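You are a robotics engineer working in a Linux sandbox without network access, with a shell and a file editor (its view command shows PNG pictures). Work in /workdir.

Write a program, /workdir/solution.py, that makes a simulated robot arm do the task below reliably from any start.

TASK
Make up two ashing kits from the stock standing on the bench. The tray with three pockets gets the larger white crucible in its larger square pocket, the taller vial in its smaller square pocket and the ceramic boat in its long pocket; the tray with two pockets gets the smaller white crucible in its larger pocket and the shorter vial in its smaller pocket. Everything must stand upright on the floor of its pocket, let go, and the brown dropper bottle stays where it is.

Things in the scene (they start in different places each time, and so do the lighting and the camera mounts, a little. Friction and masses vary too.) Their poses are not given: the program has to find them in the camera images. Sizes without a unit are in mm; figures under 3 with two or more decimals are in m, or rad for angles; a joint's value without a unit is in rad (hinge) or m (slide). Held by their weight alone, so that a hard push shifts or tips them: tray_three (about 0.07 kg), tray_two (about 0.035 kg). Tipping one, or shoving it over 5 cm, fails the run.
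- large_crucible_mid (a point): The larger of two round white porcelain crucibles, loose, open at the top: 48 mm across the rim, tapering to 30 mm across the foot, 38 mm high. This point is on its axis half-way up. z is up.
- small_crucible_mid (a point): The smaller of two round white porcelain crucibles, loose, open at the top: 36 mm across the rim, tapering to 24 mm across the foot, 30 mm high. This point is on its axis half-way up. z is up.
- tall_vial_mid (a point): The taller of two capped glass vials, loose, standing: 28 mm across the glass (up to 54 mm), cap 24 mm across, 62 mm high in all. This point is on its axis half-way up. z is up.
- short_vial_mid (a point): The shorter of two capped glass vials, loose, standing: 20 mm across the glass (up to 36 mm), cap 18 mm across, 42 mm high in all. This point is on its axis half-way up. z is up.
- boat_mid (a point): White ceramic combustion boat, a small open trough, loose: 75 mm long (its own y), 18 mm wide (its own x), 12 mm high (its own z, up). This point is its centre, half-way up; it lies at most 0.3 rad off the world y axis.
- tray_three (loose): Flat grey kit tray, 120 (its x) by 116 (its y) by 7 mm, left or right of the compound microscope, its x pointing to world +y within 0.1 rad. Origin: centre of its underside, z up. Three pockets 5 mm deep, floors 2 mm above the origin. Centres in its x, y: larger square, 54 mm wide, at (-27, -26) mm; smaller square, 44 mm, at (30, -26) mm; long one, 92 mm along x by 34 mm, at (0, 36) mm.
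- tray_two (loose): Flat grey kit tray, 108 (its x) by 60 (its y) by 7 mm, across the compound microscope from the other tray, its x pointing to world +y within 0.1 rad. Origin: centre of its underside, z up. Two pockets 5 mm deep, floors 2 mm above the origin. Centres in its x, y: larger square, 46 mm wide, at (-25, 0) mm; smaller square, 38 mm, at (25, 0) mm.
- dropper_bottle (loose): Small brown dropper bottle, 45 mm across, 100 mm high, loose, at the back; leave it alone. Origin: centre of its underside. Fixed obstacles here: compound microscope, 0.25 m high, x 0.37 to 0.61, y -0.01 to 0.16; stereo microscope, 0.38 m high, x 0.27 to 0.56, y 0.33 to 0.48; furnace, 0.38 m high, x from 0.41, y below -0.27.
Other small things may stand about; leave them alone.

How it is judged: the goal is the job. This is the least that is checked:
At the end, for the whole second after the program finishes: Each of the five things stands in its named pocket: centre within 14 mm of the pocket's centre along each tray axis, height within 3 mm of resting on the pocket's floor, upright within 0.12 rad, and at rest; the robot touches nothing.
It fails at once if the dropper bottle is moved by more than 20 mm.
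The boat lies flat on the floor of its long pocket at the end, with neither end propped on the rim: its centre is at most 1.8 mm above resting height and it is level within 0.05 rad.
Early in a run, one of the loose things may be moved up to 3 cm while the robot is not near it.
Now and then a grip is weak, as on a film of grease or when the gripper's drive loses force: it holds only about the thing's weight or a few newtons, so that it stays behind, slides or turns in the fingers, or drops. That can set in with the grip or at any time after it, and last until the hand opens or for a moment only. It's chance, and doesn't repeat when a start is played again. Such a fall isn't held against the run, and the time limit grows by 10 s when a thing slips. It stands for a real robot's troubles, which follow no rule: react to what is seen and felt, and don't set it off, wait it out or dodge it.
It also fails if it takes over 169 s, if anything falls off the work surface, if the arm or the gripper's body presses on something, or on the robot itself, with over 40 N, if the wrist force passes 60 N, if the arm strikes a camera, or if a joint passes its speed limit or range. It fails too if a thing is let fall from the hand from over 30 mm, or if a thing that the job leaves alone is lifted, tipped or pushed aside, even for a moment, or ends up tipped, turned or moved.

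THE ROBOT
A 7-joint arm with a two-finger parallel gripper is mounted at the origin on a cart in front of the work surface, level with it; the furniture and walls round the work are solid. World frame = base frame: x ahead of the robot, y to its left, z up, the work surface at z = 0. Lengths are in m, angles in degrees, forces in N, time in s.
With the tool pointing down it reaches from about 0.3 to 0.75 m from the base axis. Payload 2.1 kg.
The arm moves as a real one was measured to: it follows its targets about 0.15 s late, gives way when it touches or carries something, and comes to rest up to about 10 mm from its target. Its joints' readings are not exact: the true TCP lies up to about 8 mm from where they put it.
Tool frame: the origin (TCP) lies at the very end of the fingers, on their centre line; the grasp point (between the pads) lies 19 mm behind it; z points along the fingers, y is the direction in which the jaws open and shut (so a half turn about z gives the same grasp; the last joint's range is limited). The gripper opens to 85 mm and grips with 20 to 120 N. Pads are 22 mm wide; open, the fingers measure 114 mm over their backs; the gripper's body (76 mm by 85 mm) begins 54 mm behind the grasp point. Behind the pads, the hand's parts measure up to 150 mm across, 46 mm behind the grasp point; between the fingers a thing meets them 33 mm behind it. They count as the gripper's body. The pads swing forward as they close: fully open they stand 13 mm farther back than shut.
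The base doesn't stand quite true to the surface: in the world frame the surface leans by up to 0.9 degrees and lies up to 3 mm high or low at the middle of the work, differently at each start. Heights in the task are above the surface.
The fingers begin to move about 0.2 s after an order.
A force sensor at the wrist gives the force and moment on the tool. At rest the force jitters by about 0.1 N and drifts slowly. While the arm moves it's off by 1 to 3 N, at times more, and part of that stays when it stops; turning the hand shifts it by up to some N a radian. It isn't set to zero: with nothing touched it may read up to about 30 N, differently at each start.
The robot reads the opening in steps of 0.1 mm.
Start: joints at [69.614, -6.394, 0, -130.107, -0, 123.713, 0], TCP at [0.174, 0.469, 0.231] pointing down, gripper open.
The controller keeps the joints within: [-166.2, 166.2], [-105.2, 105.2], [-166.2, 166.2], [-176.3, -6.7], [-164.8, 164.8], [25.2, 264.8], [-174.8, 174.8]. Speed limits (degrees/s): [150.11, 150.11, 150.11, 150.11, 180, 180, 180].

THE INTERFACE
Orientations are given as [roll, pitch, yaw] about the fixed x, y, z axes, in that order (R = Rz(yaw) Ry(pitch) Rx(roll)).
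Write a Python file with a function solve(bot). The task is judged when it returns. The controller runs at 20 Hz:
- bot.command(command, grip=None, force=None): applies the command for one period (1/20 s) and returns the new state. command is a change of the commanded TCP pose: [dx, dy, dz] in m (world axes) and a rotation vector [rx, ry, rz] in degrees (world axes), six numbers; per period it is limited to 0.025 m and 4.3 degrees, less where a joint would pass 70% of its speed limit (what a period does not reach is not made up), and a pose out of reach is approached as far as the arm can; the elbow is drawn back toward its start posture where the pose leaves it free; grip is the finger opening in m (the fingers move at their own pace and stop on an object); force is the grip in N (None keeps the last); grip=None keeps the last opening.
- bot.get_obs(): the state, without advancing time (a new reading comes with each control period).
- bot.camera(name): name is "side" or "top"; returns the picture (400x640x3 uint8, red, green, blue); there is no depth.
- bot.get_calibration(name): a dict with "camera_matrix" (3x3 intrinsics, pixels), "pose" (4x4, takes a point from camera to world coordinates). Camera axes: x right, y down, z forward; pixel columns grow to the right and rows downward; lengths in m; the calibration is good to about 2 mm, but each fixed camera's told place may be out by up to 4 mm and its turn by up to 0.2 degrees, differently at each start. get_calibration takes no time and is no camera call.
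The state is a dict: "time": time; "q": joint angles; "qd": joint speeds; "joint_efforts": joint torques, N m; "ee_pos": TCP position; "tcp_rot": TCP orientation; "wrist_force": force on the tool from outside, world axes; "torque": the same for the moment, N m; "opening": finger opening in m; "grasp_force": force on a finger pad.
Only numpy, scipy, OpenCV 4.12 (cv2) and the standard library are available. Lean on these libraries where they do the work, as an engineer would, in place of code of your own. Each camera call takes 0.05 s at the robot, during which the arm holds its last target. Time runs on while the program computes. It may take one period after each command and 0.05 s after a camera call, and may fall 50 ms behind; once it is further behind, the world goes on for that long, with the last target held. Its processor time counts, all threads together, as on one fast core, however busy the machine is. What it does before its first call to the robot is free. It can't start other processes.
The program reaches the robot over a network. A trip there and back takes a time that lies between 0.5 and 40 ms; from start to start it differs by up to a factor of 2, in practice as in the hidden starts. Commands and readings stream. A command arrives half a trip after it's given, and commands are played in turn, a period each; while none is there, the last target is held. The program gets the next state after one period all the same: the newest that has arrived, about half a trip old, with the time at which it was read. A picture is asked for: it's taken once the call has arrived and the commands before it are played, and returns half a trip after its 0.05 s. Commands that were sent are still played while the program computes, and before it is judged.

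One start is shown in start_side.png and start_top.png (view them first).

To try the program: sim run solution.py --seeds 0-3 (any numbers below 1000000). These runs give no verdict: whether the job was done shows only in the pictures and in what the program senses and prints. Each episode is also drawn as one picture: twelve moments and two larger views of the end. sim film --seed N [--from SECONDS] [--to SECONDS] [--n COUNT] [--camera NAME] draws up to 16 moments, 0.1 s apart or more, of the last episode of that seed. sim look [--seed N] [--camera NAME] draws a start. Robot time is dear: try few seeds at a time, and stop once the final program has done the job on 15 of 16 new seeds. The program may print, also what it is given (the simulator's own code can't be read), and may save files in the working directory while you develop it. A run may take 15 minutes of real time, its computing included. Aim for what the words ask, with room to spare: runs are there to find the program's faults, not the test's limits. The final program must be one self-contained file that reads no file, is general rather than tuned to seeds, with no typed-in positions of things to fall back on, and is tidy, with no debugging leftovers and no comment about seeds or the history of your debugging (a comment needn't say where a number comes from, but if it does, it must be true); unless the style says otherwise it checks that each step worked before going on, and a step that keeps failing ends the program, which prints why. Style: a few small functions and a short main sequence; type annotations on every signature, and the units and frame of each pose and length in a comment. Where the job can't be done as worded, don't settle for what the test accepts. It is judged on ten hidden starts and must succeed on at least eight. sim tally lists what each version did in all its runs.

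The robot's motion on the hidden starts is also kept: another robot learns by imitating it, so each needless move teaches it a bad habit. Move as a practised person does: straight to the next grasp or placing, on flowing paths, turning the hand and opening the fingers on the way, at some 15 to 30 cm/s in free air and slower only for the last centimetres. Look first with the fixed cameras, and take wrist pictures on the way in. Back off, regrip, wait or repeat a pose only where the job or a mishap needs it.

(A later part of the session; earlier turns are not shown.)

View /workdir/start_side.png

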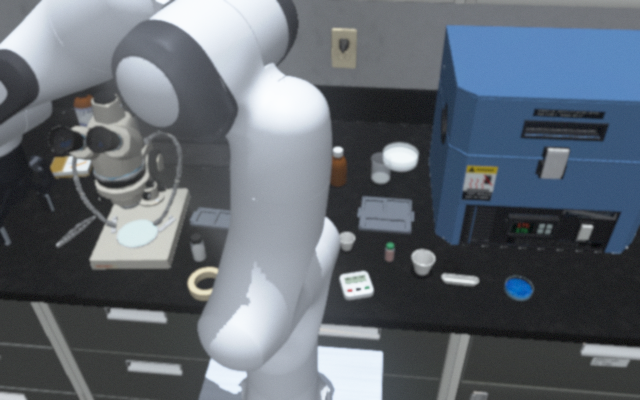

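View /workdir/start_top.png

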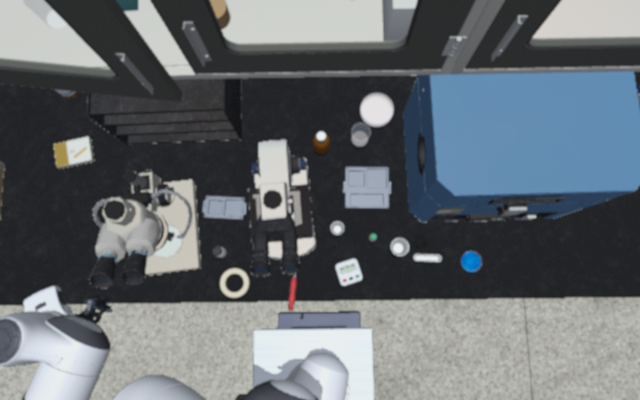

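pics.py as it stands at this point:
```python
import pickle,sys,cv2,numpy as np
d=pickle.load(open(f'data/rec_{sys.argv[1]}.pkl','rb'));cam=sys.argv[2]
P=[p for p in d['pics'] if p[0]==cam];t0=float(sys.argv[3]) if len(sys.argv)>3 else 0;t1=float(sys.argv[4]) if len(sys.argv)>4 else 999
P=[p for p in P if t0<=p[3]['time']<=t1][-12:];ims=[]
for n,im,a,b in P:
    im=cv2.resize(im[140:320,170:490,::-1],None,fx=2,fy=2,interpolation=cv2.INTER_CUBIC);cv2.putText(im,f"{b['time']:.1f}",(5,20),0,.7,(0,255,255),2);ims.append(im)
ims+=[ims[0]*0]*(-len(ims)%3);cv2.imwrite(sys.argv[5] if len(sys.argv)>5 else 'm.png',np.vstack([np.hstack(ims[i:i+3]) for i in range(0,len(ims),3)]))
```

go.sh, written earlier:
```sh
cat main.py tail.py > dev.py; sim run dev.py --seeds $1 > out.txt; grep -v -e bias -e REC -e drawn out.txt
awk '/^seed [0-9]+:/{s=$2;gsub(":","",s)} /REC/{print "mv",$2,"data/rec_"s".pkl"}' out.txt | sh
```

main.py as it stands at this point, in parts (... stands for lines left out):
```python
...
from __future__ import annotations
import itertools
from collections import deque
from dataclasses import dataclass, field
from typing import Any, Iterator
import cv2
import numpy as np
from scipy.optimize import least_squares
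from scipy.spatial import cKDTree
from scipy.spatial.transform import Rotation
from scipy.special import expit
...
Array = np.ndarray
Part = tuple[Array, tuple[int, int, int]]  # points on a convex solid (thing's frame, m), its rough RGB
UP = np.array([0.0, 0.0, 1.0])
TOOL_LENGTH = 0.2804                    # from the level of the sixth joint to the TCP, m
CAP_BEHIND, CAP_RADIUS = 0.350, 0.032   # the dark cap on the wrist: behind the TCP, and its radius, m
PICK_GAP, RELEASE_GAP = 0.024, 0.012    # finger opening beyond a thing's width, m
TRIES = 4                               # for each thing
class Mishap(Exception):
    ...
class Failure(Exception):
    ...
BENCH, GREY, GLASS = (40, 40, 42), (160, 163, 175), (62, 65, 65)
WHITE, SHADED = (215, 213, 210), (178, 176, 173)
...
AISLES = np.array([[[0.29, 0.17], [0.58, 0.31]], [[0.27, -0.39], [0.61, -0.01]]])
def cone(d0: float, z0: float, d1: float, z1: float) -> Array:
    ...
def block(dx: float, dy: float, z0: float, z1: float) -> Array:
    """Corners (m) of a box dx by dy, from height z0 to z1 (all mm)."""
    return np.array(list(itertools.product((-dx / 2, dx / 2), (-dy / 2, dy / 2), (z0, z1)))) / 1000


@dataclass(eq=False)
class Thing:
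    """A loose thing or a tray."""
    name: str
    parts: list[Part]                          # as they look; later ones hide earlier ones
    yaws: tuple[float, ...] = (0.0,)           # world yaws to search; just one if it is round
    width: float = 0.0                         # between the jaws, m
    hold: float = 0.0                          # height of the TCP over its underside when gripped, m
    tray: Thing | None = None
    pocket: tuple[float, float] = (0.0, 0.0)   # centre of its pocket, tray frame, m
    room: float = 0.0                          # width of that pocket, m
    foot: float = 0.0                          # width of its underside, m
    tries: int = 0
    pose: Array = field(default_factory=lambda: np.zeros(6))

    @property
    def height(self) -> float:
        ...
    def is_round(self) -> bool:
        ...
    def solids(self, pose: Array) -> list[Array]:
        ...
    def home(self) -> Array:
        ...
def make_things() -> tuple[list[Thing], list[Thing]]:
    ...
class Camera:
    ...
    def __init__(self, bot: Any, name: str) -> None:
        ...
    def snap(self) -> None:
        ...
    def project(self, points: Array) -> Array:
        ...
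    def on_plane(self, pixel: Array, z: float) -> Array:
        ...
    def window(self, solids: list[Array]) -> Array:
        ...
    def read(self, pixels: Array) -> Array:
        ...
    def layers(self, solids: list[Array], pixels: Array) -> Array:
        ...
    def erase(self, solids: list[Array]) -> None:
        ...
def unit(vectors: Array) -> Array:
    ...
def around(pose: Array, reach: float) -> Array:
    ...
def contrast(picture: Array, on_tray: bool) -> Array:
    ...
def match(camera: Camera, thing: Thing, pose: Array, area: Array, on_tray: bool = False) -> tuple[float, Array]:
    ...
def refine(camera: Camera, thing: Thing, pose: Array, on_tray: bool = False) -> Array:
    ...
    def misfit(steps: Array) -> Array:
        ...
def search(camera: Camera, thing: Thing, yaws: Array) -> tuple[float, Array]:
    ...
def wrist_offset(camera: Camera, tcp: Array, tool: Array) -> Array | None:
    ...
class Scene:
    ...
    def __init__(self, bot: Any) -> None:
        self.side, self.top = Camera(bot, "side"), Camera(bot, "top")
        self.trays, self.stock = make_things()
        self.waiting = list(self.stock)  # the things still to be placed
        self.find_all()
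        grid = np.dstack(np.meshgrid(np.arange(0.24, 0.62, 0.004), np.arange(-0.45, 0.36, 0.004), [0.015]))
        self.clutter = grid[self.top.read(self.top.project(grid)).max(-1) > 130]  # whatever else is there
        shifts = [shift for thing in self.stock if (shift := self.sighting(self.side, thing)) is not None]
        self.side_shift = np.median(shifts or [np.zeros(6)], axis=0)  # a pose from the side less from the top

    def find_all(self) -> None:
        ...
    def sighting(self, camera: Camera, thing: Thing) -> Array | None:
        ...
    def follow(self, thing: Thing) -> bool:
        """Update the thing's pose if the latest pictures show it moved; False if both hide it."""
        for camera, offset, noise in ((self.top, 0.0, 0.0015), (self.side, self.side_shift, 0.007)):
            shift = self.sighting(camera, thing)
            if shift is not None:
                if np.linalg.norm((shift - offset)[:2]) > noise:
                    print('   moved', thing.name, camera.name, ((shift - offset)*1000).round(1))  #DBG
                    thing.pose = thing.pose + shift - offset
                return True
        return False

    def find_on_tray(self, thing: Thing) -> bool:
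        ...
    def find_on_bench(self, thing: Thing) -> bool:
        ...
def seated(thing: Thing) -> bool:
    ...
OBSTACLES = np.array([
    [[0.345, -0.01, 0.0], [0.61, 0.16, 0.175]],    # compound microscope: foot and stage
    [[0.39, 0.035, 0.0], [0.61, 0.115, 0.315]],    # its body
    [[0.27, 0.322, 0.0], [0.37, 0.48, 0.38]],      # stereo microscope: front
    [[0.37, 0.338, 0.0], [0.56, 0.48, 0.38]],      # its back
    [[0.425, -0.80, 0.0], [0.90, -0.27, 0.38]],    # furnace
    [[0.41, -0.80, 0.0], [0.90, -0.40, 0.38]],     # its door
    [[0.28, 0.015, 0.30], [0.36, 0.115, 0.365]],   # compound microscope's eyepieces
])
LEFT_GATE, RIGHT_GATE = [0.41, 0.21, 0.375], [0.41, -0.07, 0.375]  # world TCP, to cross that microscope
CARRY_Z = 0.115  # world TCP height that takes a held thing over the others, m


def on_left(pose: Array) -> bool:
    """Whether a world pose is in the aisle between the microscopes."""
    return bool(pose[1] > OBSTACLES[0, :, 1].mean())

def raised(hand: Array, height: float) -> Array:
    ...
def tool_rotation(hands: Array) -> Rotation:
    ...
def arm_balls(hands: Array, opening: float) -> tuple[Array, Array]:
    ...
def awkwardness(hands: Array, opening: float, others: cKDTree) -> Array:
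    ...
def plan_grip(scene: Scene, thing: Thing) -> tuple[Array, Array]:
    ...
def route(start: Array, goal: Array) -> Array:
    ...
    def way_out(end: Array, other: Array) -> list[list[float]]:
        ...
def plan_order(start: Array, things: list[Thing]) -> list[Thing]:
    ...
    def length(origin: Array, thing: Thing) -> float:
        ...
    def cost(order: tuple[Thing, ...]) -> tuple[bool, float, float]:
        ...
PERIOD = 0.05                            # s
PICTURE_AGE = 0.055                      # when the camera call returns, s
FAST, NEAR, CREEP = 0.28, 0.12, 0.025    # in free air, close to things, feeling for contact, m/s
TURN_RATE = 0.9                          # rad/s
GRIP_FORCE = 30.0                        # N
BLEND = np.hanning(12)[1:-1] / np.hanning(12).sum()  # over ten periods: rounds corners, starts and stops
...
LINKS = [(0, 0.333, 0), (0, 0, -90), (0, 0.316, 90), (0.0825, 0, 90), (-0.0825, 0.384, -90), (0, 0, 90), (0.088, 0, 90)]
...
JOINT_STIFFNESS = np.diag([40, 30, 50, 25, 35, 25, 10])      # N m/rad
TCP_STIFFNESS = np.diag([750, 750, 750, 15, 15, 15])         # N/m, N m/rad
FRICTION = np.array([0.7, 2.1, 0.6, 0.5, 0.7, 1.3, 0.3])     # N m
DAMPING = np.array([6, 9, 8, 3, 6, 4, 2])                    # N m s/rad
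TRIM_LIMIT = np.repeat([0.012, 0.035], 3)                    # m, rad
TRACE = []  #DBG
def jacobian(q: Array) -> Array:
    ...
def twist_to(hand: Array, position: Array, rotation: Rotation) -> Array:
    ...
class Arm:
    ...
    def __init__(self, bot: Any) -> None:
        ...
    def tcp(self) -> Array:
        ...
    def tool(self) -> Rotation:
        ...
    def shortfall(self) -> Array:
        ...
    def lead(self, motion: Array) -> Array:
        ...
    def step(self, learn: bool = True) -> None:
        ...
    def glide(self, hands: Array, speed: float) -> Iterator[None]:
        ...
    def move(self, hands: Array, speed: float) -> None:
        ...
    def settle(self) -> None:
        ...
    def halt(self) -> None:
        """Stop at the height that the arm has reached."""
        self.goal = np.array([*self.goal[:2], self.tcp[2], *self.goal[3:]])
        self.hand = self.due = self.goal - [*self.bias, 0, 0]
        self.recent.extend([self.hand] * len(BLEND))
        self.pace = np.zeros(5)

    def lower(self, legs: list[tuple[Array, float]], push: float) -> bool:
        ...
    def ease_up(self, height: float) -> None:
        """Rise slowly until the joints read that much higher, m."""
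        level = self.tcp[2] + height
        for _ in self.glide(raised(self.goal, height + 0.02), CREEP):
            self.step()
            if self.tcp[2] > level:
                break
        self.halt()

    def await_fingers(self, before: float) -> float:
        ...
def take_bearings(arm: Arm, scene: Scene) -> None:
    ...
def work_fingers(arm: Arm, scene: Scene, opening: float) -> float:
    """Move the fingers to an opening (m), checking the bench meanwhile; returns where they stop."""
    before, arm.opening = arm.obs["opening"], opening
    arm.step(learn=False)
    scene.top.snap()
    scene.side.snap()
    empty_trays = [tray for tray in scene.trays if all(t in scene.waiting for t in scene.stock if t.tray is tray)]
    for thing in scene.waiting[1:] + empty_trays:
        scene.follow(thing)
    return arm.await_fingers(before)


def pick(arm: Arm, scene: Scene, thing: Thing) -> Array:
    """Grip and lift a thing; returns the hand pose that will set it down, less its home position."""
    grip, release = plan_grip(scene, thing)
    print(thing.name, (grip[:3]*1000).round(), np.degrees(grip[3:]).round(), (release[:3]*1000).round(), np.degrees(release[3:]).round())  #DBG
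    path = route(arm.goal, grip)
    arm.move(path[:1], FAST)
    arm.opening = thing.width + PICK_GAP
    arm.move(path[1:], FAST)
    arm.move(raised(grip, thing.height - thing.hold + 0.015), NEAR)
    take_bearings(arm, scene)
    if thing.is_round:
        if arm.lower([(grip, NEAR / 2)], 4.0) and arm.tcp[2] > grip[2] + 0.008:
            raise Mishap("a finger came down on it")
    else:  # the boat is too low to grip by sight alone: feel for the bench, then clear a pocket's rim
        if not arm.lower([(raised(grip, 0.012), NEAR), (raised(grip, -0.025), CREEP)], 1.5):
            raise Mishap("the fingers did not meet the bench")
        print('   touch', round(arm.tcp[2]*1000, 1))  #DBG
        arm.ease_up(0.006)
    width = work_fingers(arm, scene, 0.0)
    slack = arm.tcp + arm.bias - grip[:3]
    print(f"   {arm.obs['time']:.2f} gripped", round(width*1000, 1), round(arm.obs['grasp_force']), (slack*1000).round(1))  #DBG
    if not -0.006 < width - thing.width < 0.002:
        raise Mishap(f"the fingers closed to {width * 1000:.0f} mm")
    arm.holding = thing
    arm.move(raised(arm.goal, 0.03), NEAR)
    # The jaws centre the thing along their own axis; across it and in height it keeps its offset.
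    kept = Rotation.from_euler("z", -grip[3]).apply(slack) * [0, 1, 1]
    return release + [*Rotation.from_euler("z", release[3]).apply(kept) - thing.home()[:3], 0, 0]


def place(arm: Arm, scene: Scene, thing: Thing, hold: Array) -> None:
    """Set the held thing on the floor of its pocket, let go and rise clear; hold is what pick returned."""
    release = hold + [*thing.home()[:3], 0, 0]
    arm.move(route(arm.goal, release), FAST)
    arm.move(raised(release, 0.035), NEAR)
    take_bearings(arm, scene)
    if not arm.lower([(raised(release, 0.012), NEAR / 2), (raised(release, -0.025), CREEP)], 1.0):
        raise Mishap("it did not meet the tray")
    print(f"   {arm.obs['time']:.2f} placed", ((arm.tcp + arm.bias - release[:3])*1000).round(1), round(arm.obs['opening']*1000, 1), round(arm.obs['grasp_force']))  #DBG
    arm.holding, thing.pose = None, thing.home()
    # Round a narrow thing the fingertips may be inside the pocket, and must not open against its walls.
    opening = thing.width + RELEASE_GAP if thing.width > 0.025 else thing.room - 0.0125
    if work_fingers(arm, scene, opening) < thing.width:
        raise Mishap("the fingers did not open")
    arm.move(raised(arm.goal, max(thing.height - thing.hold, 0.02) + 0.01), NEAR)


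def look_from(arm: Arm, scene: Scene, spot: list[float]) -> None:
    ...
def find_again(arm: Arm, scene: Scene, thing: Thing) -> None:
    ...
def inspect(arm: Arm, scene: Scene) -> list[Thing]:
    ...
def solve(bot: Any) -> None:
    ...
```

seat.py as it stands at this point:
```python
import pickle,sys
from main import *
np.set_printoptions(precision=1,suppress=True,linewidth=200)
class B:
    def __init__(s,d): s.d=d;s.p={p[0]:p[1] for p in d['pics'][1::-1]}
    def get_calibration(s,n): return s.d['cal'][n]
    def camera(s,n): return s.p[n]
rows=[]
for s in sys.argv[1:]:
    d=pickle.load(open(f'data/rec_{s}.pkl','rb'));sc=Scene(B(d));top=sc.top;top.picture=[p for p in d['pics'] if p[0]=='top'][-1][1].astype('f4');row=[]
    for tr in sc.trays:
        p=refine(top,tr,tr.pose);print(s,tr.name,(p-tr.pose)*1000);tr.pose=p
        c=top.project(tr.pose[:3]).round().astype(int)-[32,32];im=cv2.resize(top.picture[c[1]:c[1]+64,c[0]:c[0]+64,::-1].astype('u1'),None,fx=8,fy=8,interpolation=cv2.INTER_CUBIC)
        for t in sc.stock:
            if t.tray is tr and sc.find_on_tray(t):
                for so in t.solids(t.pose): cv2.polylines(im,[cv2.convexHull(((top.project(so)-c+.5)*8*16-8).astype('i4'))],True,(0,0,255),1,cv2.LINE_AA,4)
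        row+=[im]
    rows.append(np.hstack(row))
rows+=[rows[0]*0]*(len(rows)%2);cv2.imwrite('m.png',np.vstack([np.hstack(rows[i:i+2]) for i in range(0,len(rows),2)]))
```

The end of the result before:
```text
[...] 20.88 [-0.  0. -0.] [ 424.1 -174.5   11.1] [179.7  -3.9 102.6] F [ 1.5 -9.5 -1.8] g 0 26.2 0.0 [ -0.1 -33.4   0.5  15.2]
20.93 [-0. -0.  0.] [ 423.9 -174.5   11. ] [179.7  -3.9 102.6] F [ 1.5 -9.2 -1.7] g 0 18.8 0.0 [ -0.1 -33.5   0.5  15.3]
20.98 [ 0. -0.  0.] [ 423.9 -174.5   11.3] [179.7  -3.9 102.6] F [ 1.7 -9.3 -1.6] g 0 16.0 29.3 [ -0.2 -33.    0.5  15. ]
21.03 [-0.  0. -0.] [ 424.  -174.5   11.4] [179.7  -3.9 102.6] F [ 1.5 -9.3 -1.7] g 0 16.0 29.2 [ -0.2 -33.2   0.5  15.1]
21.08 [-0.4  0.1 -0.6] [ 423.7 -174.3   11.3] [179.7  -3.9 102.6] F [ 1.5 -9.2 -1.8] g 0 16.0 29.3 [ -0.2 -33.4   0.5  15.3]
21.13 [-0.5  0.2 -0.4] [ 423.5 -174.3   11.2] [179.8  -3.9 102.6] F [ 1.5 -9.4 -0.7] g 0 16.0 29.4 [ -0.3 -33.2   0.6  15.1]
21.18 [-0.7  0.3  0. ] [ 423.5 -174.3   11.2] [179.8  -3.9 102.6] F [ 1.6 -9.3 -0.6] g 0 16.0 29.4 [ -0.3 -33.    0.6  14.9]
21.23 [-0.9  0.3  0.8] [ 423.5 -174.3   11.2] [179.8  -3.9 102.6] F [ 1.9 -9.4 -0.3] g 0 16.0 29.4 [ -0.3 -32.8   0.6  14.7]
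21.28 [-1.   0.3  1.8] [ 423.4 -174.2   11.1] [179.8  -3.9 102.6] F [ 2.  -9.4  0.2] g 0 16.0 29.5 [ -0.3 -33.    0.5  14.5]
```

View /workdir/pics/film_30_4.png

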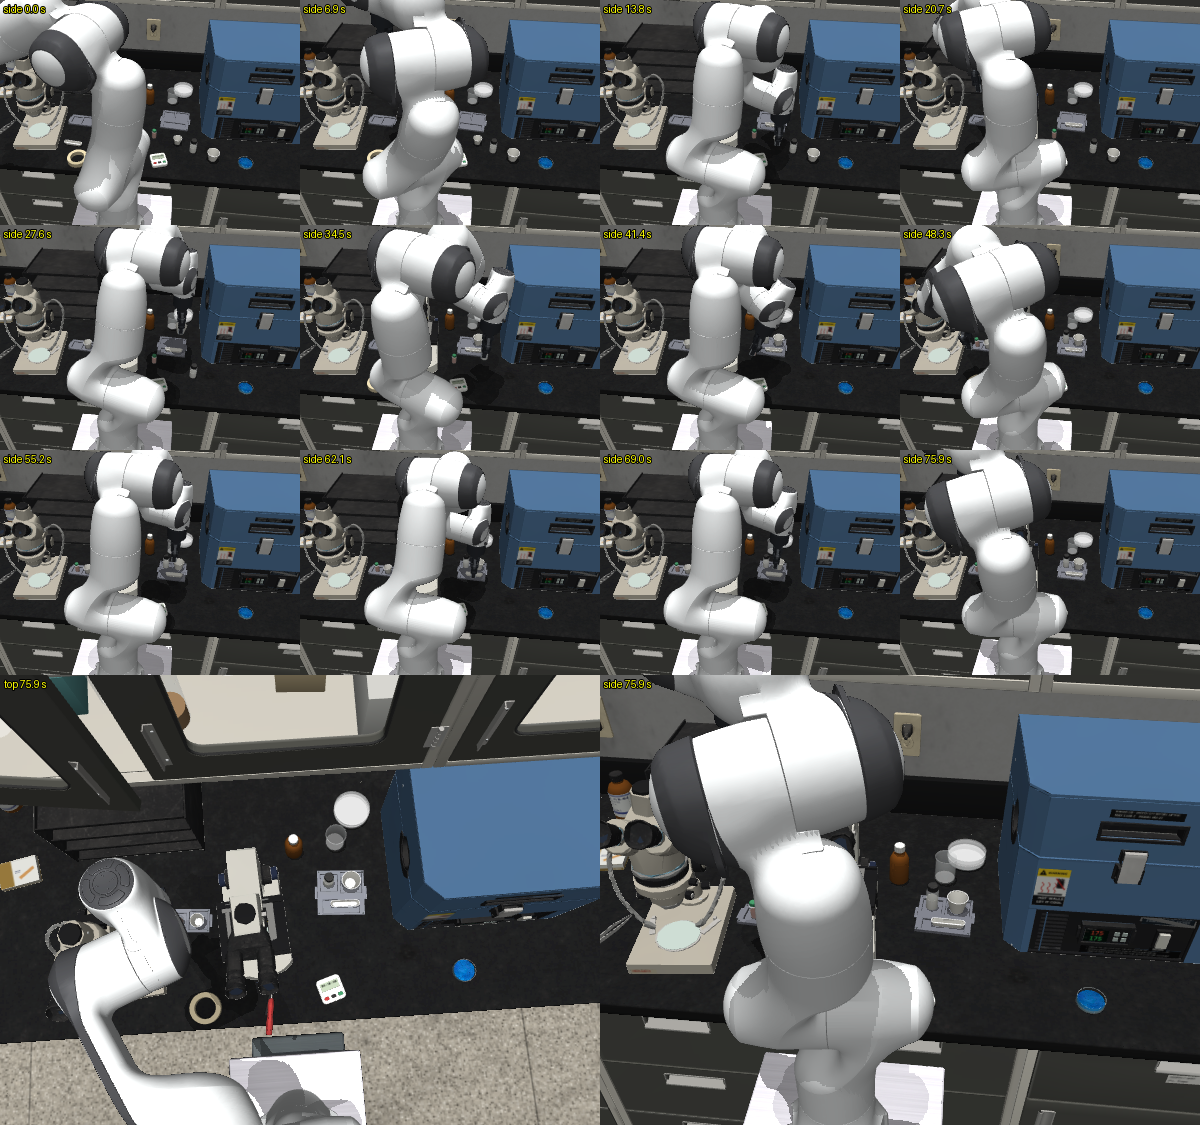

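```bash
cd /workdir && python pics.py 7 top 0 30 && python -c "
import pickle,numpy as np
d=pickle.load(open('data/rec_7.pkl','rb'))
for c in d['cal']: print(c,np.array(d['cal'][c]['pose'])[:3,3])
print([(p[0],round(p[3]['time'],2)) for p in d['pics']])"
```

View /workdir/m.png

```text
top [ 0.22832361 -0.03105027  1.37885525]
side [-0.51698807 -0.16397404  0.89072705]
[('side', 0.06), ('top', 0.12), ('top', 4.38), ('top', 5.54), ('side', 5.6), ('top', 10.03), ('top', 11.39), ('side', 11.45), ('top', 15.91), ('top', 17.12), ('side', 17.18), ('top', 19.59), ('top', 20.91), ('side', 20.97), ('top', 23.13), ('top', 25.04), ('side', 25.11), ('top', 27.02), ('top', 28.53), ('side', 28.6), ('top', 31.02), ('top', 32.33), ('side', 32.39), ('top', 37.21), ('top', 38.42), ('side', 38.48), ('top', 40.04), ('top', 41.56), ('side', 41.62), ('top', 46.02), ('top', 47.69), ('side', 47.75), ('top', 50.12), ('side', 50.17)]
```

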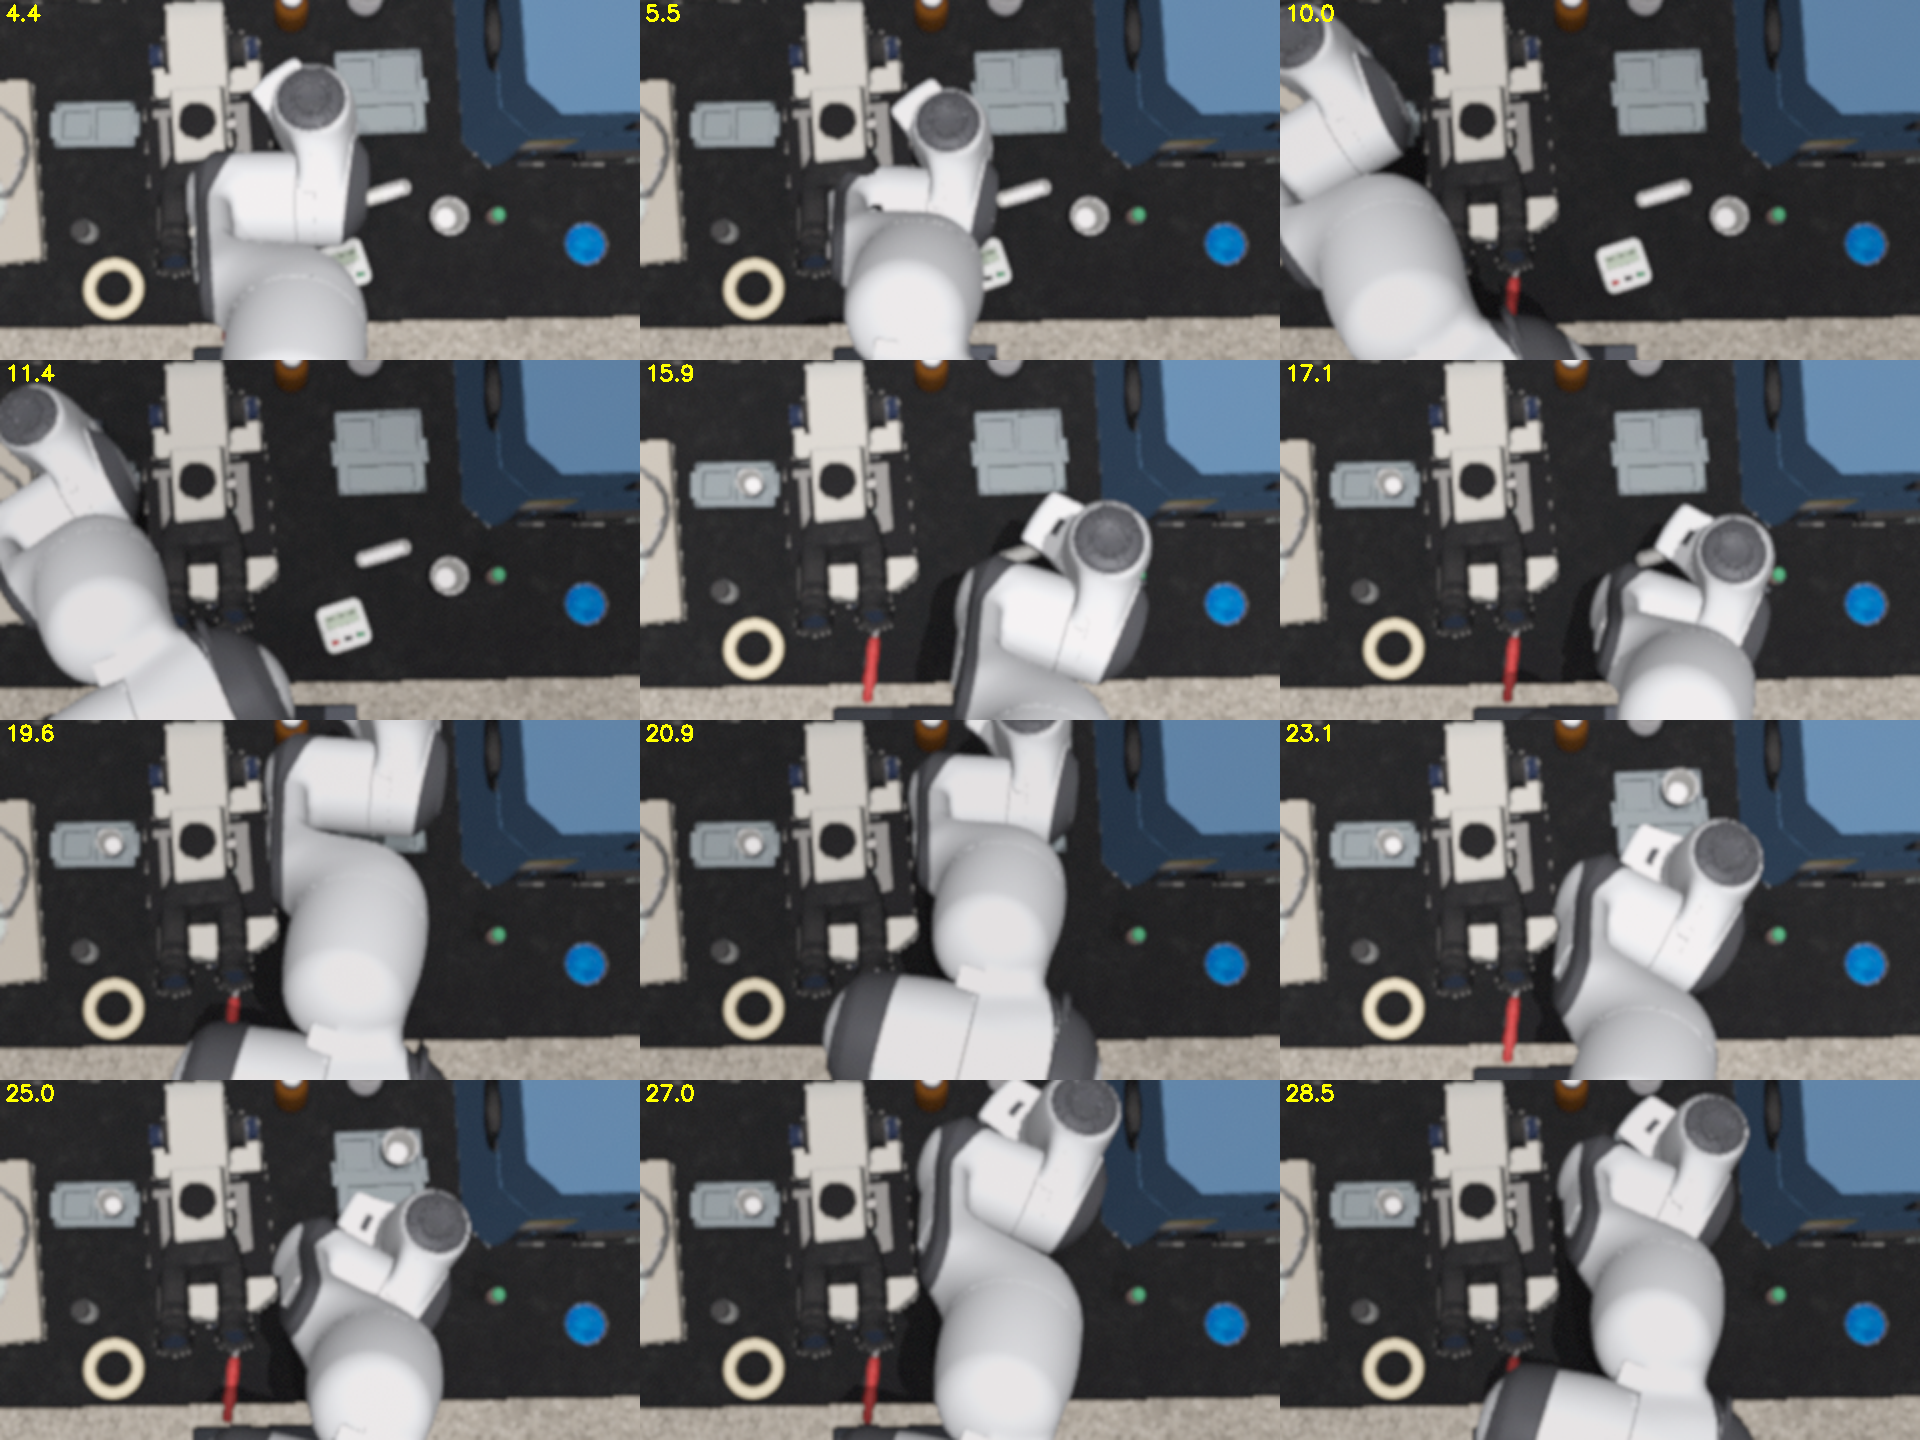

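```bash
cd /workdir && python - <<'E'
s=open('main.py').read()
def rep(a,b):
    global s
    assert s.count(a)==1,a
    s=s.replace(a,b)
rep('''LEFT_GATE, RIGHT_GATE = [0.41, 0.21, 0.375], [0.41, -0.07, 0.375]  # world TCP, to cross that microscope
''','''GATE_Z = 0.375   # world TCP height that takes a held thing over the compound microscope, m
LEFT_GATE, RIGHT_GATE = [0.41, 0.21, GATE_Z], [0.41, -0.07, GATE_Z]  # world TCP either side of it, m
''')
rep('''        self.pace = np.zeros(5)

    def lower''','''        self.pace, self.sense = np.zeros(5), np.zeros(7)

    def lower''')
rep('''        """Rise slowly until the joints read that much higher, m."""
        level = self.tcp[2] + height
''','''        """Rise slowly by a small height (m), going by the joint readings."""
        level = self.tcp[2] + height - 0.002  # the arm coasts the rest
''')
rep('''    empty_trays = [tray for tray in scene.trays if all(t in scene.waiting for t in scene.stock if t.tray is tray)]
    for thing in scene.waiting[1:] + empty_trays:
''','''    for thing in scene.waiting[1:] + scene.trays:
''')
rep('''def pick(arm''','''def travel(arm: Arm, scene: Scene, hand: Array, target: Thing, opening: float) -> Array:
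    """Go to the carrying height over a hand pose, moving the fingers to an opening (m) on the way.

    From over the microscope the target is in view: if it has moved, so has the hand pose returned.
    """
    start, before = arm.goal, target.pose
    path = route(start, hand)
    arm.move(path[:1], FAST)
    arm.opening = opening
    gate = max(np.flatnonzero(path[:, 2] == GATE_Z), default=0)
    if gate:
        arm.move(path[1:gate + 1], FAST)
        scene.top.snap()
        scene.follow(target)
        hand = hand + [*(target.pose - before)[:2], 0, 0, 0]
    arm.move(route(start, hand)[gate + 1:], FAST)
    return hand


def pick(arm''')
rep('''    path = route(arm.goal, grip)
    arm.move(path[:1], FAST)
    arm.opening = thing.width + PICK_GAP
    arm.move(path[1:], FAST)
''','''    release[:3] -= thing.home()[:3]
    grip = travel(arm, scene, grip, thing, thing.width + PICK_GAP)
''')
rep('''        arm.ease_up(0.006)
''','''        arm.ease_up(0.003 if thing.pose[2] > 0 else 0.006)  # on the tray they meet its rim
''')
rep('''release + [*Rotation.from_euler("z", release[3]).apply(kept) - thing.home()[:3], 0, 0]''','''release + [*Rotation.from_euler("z", release[3]).apply(kept), 0, 0]''')
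rep('''    release = hold + [*thing.home()[:3], 0, 0]
    arm.move(route(arm.goal, release), FAST)
''','''    release = travel(arm, scene, hold + [*thing.home()[:3], 0, 0], thing.tray, 0.0)
''')
open('main.py','w').write(s)
E
cat > t9.py <<'E'
import pickle,sys
from main import *
np.set_printoptions(precision=1,suppress=True,linewidth=200)
class B:
    def __init__(s,d): s.d=d;s.p={p[0]:p[1] for p in d['pics'][1::-1]}
    def get_calibration(s,n): return s.d['cal'][n]
    def camera(s,n): return s.p[n]
for s in sys.argv[1:]:
    d=pickle.load(open(f'data/rec_{s}.pkl','rb'));sc=Scene(B(d));print(s)
    for cam,off in((sc.top,0),(sc.side,sc.side_shift)):
      for tr in sc.trays:
        out=[]
        for p in d['pics']:
            if p[0]==cam.name:
                cam.picture=p[1].astype('f4');sh=sc.sighting(cam,tr)
                if sh is not None: out.append('%.0f:%s'%(p[3]['time'],((sh-off)[[0,1,3]]*1000).round(1)))
        print(' ',cam.name,tr.name[:5],*out)
E
python t9.py 4 5 6 7
```

```text
4
  top three 0:[ 0.  0. -0.] 3:[-0.  0. -0.] 4:[-8.6 16.1  2.1] 18:[-9.  13.8 20.8] 19:[-9.  13.8 20.8] 24:[-9.  13.8 20.6] 25:[-9.  13.8 20.8] 31:[-9.  13.5 26.1] 33:[-8.8 13.8 22.1] 45:[-8.9 13.8 22.5] 46:[-8.9 13.8 22.7] 48:[-8.9 13.8 23. ] 58:[-6.2 13.  30.1] 66:[-3.6 13.  30.1] 74:[-0.6 12.9 29.1]
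  top two-p 0:[-0.   0.  -0.6] 3:[ 0.4 -0.1  2. ] 4:[ 0.1  0.  -3.8] 9:[ 0.  -0.  -0.1] 10:[ 0. -0. -0.] 12:[-0.  -0.  -0.6] 13:[-0. -0. -0.] 24:[ 0.  -0.   0.2] 25:[ 0.  -0.   0.2] 28:[ 0.  -0.   0.3] 29:[ 0.  -0.   0.5] 31:[ 0.  -0.  -0.1] 33:[ 0.  -0.   0.7] 35:[ 0.  -0.   0.7] 37:[ 0.  -0.   0.3] 39:[ 0.  -0.  -0.1] 40:[ 0. -0. -0.] 48:[ 0. -0.  0.] 52:[-0.  -0.  -0.3] 54:[ 0.  -0.  -0.3] 61:[-0.  -0.  -0.1] 62:[ 0.  -0.1  0.4] 69:[-0.  -0.  -0.3] 71:[ 0.  -0.  -0.1]
  side three 0:[0.4 0.7 7.3] 4:[-9.7 16.8  5.2] 19:[-10.6  14.6  24.9]
  side two-p
5
  top three 0:[-0.  0. -0.] 12:[0.1 0.  1. ] 13:[0.1 0.  0.9] 15:[ 0.1 -0.   0.9] 17:[ 0.1 -0.   0.7] 19:[ 0.1 -0.   0.7] 21:[ 0.1 -0.   0.9] 31:[ 0.1 -0.   1. ] 32:[ 0.1 -0.   0.9] 35:[ 0.1 -0.   0.8] 37:[ 0.1 -0.   0.8] 38:[ 0.1 -0.   0.9] 40:[ 0.1 -0.   0.8] 48:[ 0.1 -0.   0.9]
  top two-p 0:[-0. -0.  0.] 3:[-0. -0.  0.] 4:[-0.   0.   0.1] 6:[0.  0.  0.1] 7:[0.  0.  0.4] 12:[ -0.4  -0.4 -12. ] 13:[-0.   0.   0.1] 25:[0.  0.  0.6] 26:[0.  0.  0.3] 31:[0.  0.  0.1] 32:[0.  0.  0.2] 44:[-0.   0.   0.2] 45:[-0.   0.   0.3] 48:[-0.  -0.   0.5]
  side three
  side two-p 0:[ 3.5  1.3 26.7] 4:[ 3.6  1.2 26.2] 7:[ 4.   1.3 24.1]
6
  top three 0:[-0.  0.  0.] 12:[-0.  -0.1 -0. ] 13:[-0.  -0.1  0. ] 18:[ 0.  -0.   0.3] 20:[ 0.  -0.   0.4] 21:[ 0.  -0.   0.1] 23:[ 0.  -0.   0.2] 38:[ 0.  -0.1  1.9] 40:[ 0.  -0.1  2.2] 44:[ 0.1 -0.   2.6] 46:[ 0.1 -0.   2.7] 48:[ 0.1 -0.   2.3]
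  top two-p 0:[-0.  0.  0.] 5:[-0.  -0.  -0.1] 6:[-0.  -0.  -0.2] 8:[-0. -0. -0.] 10:[-0.  -0.  -0.3] 12:[-0.   0.  -0.2] 13:[-0.   0.  -0.1] 21:[-0.1 -0.   3.3] 23:[-0.   0.   0.2] 27:[ 0.  -0.1  0.5] 29:[ 0.  -0.1  0.6] 31:[0.  0.  0.5] 32:[ 0.  -0.   0.3] 35:[ 0.  -0.   0.1] 36:[ 0.  -0.   0.3] 38:[ 0.  -0.   0.3] 40:[ 0.  -0.   0.4] 48:[-1.1 -0.4 25.2]
  side three 0:[ 0.  -0.4  0.7] 20:[ 1.4 -0.1  4.7] 23:[ 1.3 -0.1  6.6]
  side two-p
7
  top three 0:[ 0.  -0.  -0.2] 6:[-0.4  0.6 -0.9] 10:[ 0.  -0.  -0.1] 11:[ 0.  -0.  -0.2] 16:[-0.2 -0.  -4.1] 17:[ 0.  -0.  -0.2] 31:[ 0.3 -0.1  3.1] 32:[ 0.3 -0.1  3. ] 37:[ 0.3 -0.1  3.2] 38:[ 0.3 -0.1  3.2] 40:[ 0.3 -0.1  3. ] 42:[ 0.3 -0.1  3.1] 50:[ 0.2 -0.1  3.3]
  top two-p 0:[-0.  -0.  -0.1] 4:[ 0.  -0.  -0.2] 6:[ 0.  -0.  -0.1] 16:[0.  0.  0.1] 17:[0.  0.  0.3] 20:[0.  0.  0.2] 21:[0.  0.  0.1] 23:[0.  0.  0.2] 25:[ 0.   0.  -0.1] 27:[0.  0.  0.2] 29:[0.  0.  0.3] 31:[0.  0.  0.2] 32:[0.  0.  0.3] 40:[-0.   0.   2.9] 42:[ 0.  -0.   0.2] 46:[ 0.  -0.   0.2] 48:[ 0.  -0.1  1. ] 50:[ 0.  -0.   0.2]
  side three 0:[ 2.7 -0.1  3.2] 6:[2.4 0.2 2.9] 11:[2.2 0.2 1.5]
  side two-p
```

```bash
cd /workdir && python - <<'E'
s=open('main.py').read()
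def rep(a,b):
    global s
    assert s.count(a)==1,a
    s=s.replace(a,b)
rep('''        shifts = [shift for thing in self.stock if (shift := self.sighting(self.side, thing)) is not None]
        self.side_shift = np.median(shifts or [np.zeros(6)], axis=0)  # a pose from the side less from the top
''','''        shifts = {thing: shift for thing in self.trays + self.stock
                  if (shift := self.sighting(self.side, thing)) is not None}
        usual = np.median([*shifts.values()] or [np.zeros(6)], axis=0) * [1, 1, 0, 0, 0, 0]
        for thing in self.trays + self.stock:
            thing.side_shift = shifts.get(thing, usual)
''')
rep("(self.side, self.side_shift, 0.007)","(self.side, thing.side_shift, 0.007)")
rep('''    pose: Array = field(default_factory=lambda: np.zeros(6))
''','''    pose: Array = field(default_factory=lambda: np.zeros(6))
    side_shift: Array = field(default_factory=lambda: np.zeros(6))  # its pose from the side less from the top
''')
open('main.py','w').write(s)
E
sh go.sh 4,8,9,10 2>&1 | head -120; grep drawn out.txt
```

```text
seed 4: ran (50.49 s, 0.32 s of it while the program computed)
  peaks (forces smoothed over 0.04 s; joint_speed as a share of its limit): {'wrist_N': 20.54, 'joint_speed': 0.47}
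  printed:
    boat [352. 253.   6.] [-5.  2.] [ 504. -154.    8.] [-5.  2.]
       touch 5.2
       moved three-pocket tray top [-8.6 16.1  0.   2.1  0.   0. ]
       4.50 gripped 16.4 30 [2.  2.8 4.4]
       10.12 placed [0.5 0.5 2. ] 16.4 32
    small crucible [ 403. -169.   15.] [0. 0.] [492. 223.  17.] [0. 0.]
       13.59 gripped 33.0 30 [ 0.7 -0.4 -0.9]
       19.27 placed [ 0.9 -0.7 -1. ] 33.0 30
       moved three-pocket tray top [ 2.  -0.2  0.  -3.3  0.   0. ]
    large crucible [ 331. -308.   20.] [ 9. -2.] [ 556. -171.   22.] [ 0. -2.]
       25.74 gripped 45.1 30 [ 0.7 -0.3 -0.3]
       29.65 placed [ 1.5 -0.5 -1.2] 45.1 31
    tall vial [ 365. -230.   26.] [0. 4.] [ 561. -112.   28.] [0. 4.]
       33.77 gripped 27.0 31 [ 0.3 -0.1 -1. ]
       37.34 placed [ 1.6 -0.6 -1.1] 27.0 32
    short vial [428. -67.  17.] [ 0. 18.] [494. 277.  19.] [ 9. 18.]
       41.07 gripped 18.8 33 [ 0.5  0.1 -2. ]
       46.75 placed [ 1.2 -0.4 -0.4] 18.8 33
       on tray large crucible 0.58 [-1.  -0.9  0.   0.   0.   0. ]
       on tray small crucible 0.84 [-2.8 -2.1  0.   0.   0.   0. ]
       on tray tall vial 0.89 [ -2.1   0.8   0.    0.  -20.8  35.9]
       on tray short vial 0.95 [ -0.9  -0.9  -0.    0.   31.2 -16.8]
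       on tray boat 0.88 [-2.3  1.7 -0.  13.3  0.   0. ]
    Both kits are made up.
seed 8: ran (55.5 s, 0.45 s of it while the program computed)
  peaks (forces smoothed over 0.04 s; joint_speed as a share of its limit): {'wrist_N': 23.57, 'joint_speed': 0.48}
  printed:
    boat [350. 249.   6.] [4. 4.] [ 495. -153.    8.] [3. 4.]
       touch 1.9
       moved three-pocket tray top [16.7  4.6  0.  -0.2  0.   0. ]
       4.67 gripped 16.4 30 [2.2 2.5 0.5]
       10.26 placed [0.3 0.8 2.9] 16.4 32
    large crucible [ 401. -163.   20.] [0. 4.] [ 575. -171.   22.] [0. 4.]
       13.72 gripped 44.8 31 [ 1.1 -0.8 -0.8]
       16.84 placed [ 0.9 -0.8  0.4] 44.8 31
    tall vial [ 358. -235.   26.] [9. 4.] [ 572. -114.   28.] [0. 4.]
       moved three-pocket tray top [ 2.3 -0.2  0.   4.3  0.   0. ]
       20.99 gripped 26.7 30 [-0.7 -0.2 -1.2]
       24.65 placed [ 1.7 -0.5 -0.3] 26.7 31
    short vial [418. -73.  17.] [ 0. 18.] [505. 276.  19.] [ 9. 18.]
       28.39 gripped 18.6 31 [ 0.8  0.1 -1.7]
       34.06 placed [1.1 0.  0.3] 18.6 31
    small crucible [ 334. -321.   15.] [ 9. -2.] [505. 221.  17.] [ 0. -2.]
       40.56 gripped 32.9 30 [ 0.6 -0.1 -0.3]
       46.64 placed [ 1.  -1.5 -0.9] 32.9 30
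       on tray large crucible 0.4 [-4.3  1.4  0.   0.   0.   0. ]
       on tray small crucible 0.55 [-4.9 -5.3  0.   0.   0.   0. ]
       on tray tall vial 0.84 [ -0.   -3.4   0.    0.   -2.2 -37.2]
       on tray short vial 0.92 [ -1.   -3.6  -0.    0.   12.2 -22.9]
       on tray boat 0.36 [-2.2  0.3 -0.  -3.   0.   0. ]
       on bench boat 0.61 [523. 229.   0.  -0.   0.   0.]
       on bench boat 0.68 [524. 232.   0.  -0.   0.   0.]
       on tray boat 0.36 [-2.2  0.3 -0.  -3.   0.   0. ]
    Stopped: the boat is not standing anywhere in sight.
seed 9: ran (79.69 s, 0.53 s of it while the program computed)
  peaks (forces smoothed over 0.04 s; joint_speed as a share of its limit): {'wrist_N': 13.02, 'joint_speed': 0.51}
  printed:
    short vial [368. 255.  17.] [-27.   4.] [ 546. -133.   19.] [0. 4.]
       moved tall vial top [-13.3  19.9  -0.    0.    0.    0. ]
       4.12 gripped 18.5 30 [ 0.2  0.  -1.3]
       9.79 placed [1.7 1.5 1. ] 18.5 31
    small crucible [435. -67.  15.] [ 9. -4.] [ 550. -185.   17.] [ 0. -4.]
       13.29 gripped 32.9 30 [ 0.7 -0.1 -0.9]
       16.51 placed [ 1.2 -0.2  0.6] 32.9 30
    boat [ 409. -165.    6.] [16. 10.] [470. 259.   8.] [ 3. 10.]
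       touch 3.6
       20.66 gripped 16.4 29 [3.8 0.4 2.2]
       26.34 placed [0.1 0.  0.1] 16.4 32
    large crucible [ 376. -231.   20.] [ 9. -2.] [533. 233.  22.] [-9. -2.]
       32.59 gripped 45.0 31 [ 0.4 -0.2  0. ]
       38.52 placed [ 2.1 -1.5 -2.9] 45.0 31
    tall vial [ 328. -288.   26.] [-9. 22.] [530. 296.  28.] [ 9. 22.]
       45.08 gripped 26.7 31 [ 1.9  0.6 -3.2]
       51.19 placed [ 1.4  0.  -3.7] 26.7 32
       on tray large crucible 0.56 [-7.7 -4.3  0.   0.   0.   0. ]
       on tray small crucible 0.53 [-2.3 -0.1  0.   0.   0.   0. ]
       on tray tall vial 0.73 [-16.2  -5.3   0.    0.  -54.4 215.1]
       on tray short vial 0.95 [-3.1  8.7 -0.   0.   3.9 66.4]
       on tray boat 0.69 [-3.1 -4.6 -0.   7.   0.   0. ]
    tall vial [515. 291.  28.] [18. 22.] [532. 297.  28.] [ 9. 22.]
       56.83 gripped 26.7 32 [ 0.2  0.6 -2.2]
       59.54 placed [ 1.4  1.3 -0.2] 26.7 32
       on tray large crucible 0.55 [-7.4 -4.8  0.   0.   0.   0. ]
       on tray small crucible 0.52 [-2.3 -0.1  0.   0.   0.   0. ]
       on tray tall vial 0.5 [ -7.4  -3.6   0.    0.  -77.3 300. ]
       on tray short vial 0.95 [-2.9  8.5 -0.   0.  -1.5 60.7]
       on tray boat 0.59 [-2.3 -5.1 -0.   2.4  0.   0. ]
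    tall vial [514. 294.  28.] [ 9. 22.] [521. 297.  28.] [ 9. 22.]
       65.19 gripped 26.7 32 [-0.   0.5 -2.1]
       67.76 placed [ 0.9  0.9 -0.3] 26.7 33
       on tray large crucible 0.58 [-7.6 -5.   0.   0.   0.   0. ]
       on tray small crucible 0.52 [-2.3 -0.2  0.   0.   0.   0. ]
       on tray tall vial 0.61 [-12.4   1.    0.    0.  -49.8 217.9]
       on tray short vial 0.95 [-3.1  8.7 -0.   0.   3.8 66.5]
       on tray boat 0.61 [-2.9 -5.8 -0.  13.4  0.   0. ]
    tall vial [506. 299.  28.] [ 9. 22.] [519. 298.  28.] [ 9. 22.]
       73.28 gripped 26.7 32 [ 0.5  0.8 -1.9]
       75.79 placed [ 0.9  1.  -0.2] 26.7 32
       on tray large crucible 0.54 [-7.6 -5.3  0.   0.   0.   0. ]
       on tray small crucible 0.52 [-2.3 -0.2  0.   0.   0.   0. ]
       on tray tall vial 0.56 [-11.5   1.8   0.    0.  -62.8 258.3]
       on tray short vial 0.95 [-2.8  8.5 -0.   0.  -0.8 58.3]
       on tray boat 0.48 [-2.7 -5.5 -0.  20.8  0.   0. ]
    Stopped: the tall vial is not in its pocket after 4 tries.
seed 10: ran (41.78 s, 0.2 s of it while the program computed)
  peaks (forces smoothed over 0.04 s; joint_speed as a share of its limit): {'wrist_N': 20.96, 'joint_speed': 0.47}
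  printed:
    boat [354. 251.   6.] [-6.  2.] [ 509. -157.    8.] [-4.  2.]
       touch 6.2
       moved short vial top [-13.7   9.9   0.    0.    0.    0. ]
       4.46 gripped 16.4 30 [2.  2.9 5.7]
       10.33 placed [ 1.7  1.3 -3.2] 16.4 30
    tall vial [ 369. -234.   26.] [ 9. -2.] [ 573. -133.   28.] [ 0. -2.]
    tall vial: a finger came down on it
       on bench tall vial 0.97 [ 369. -233.   -0.    0.    0.    0.]
    tall vial [ 369. -234.   26.] [ 9. -2.] [ 573. -133.   28.] [ 0. -2.]
    tall vial: a finger came down on it
seed 4 drawn, picture: /workdir/pics/film_34_4.png
seed 8 drawn, picture: /workdir/pics/film_34_8.png
seed 9 drawn, picture: /workdir/pics/film_34_9.png
seed 10 drawn, picture: /workdir/pics/film_34_10.png
```

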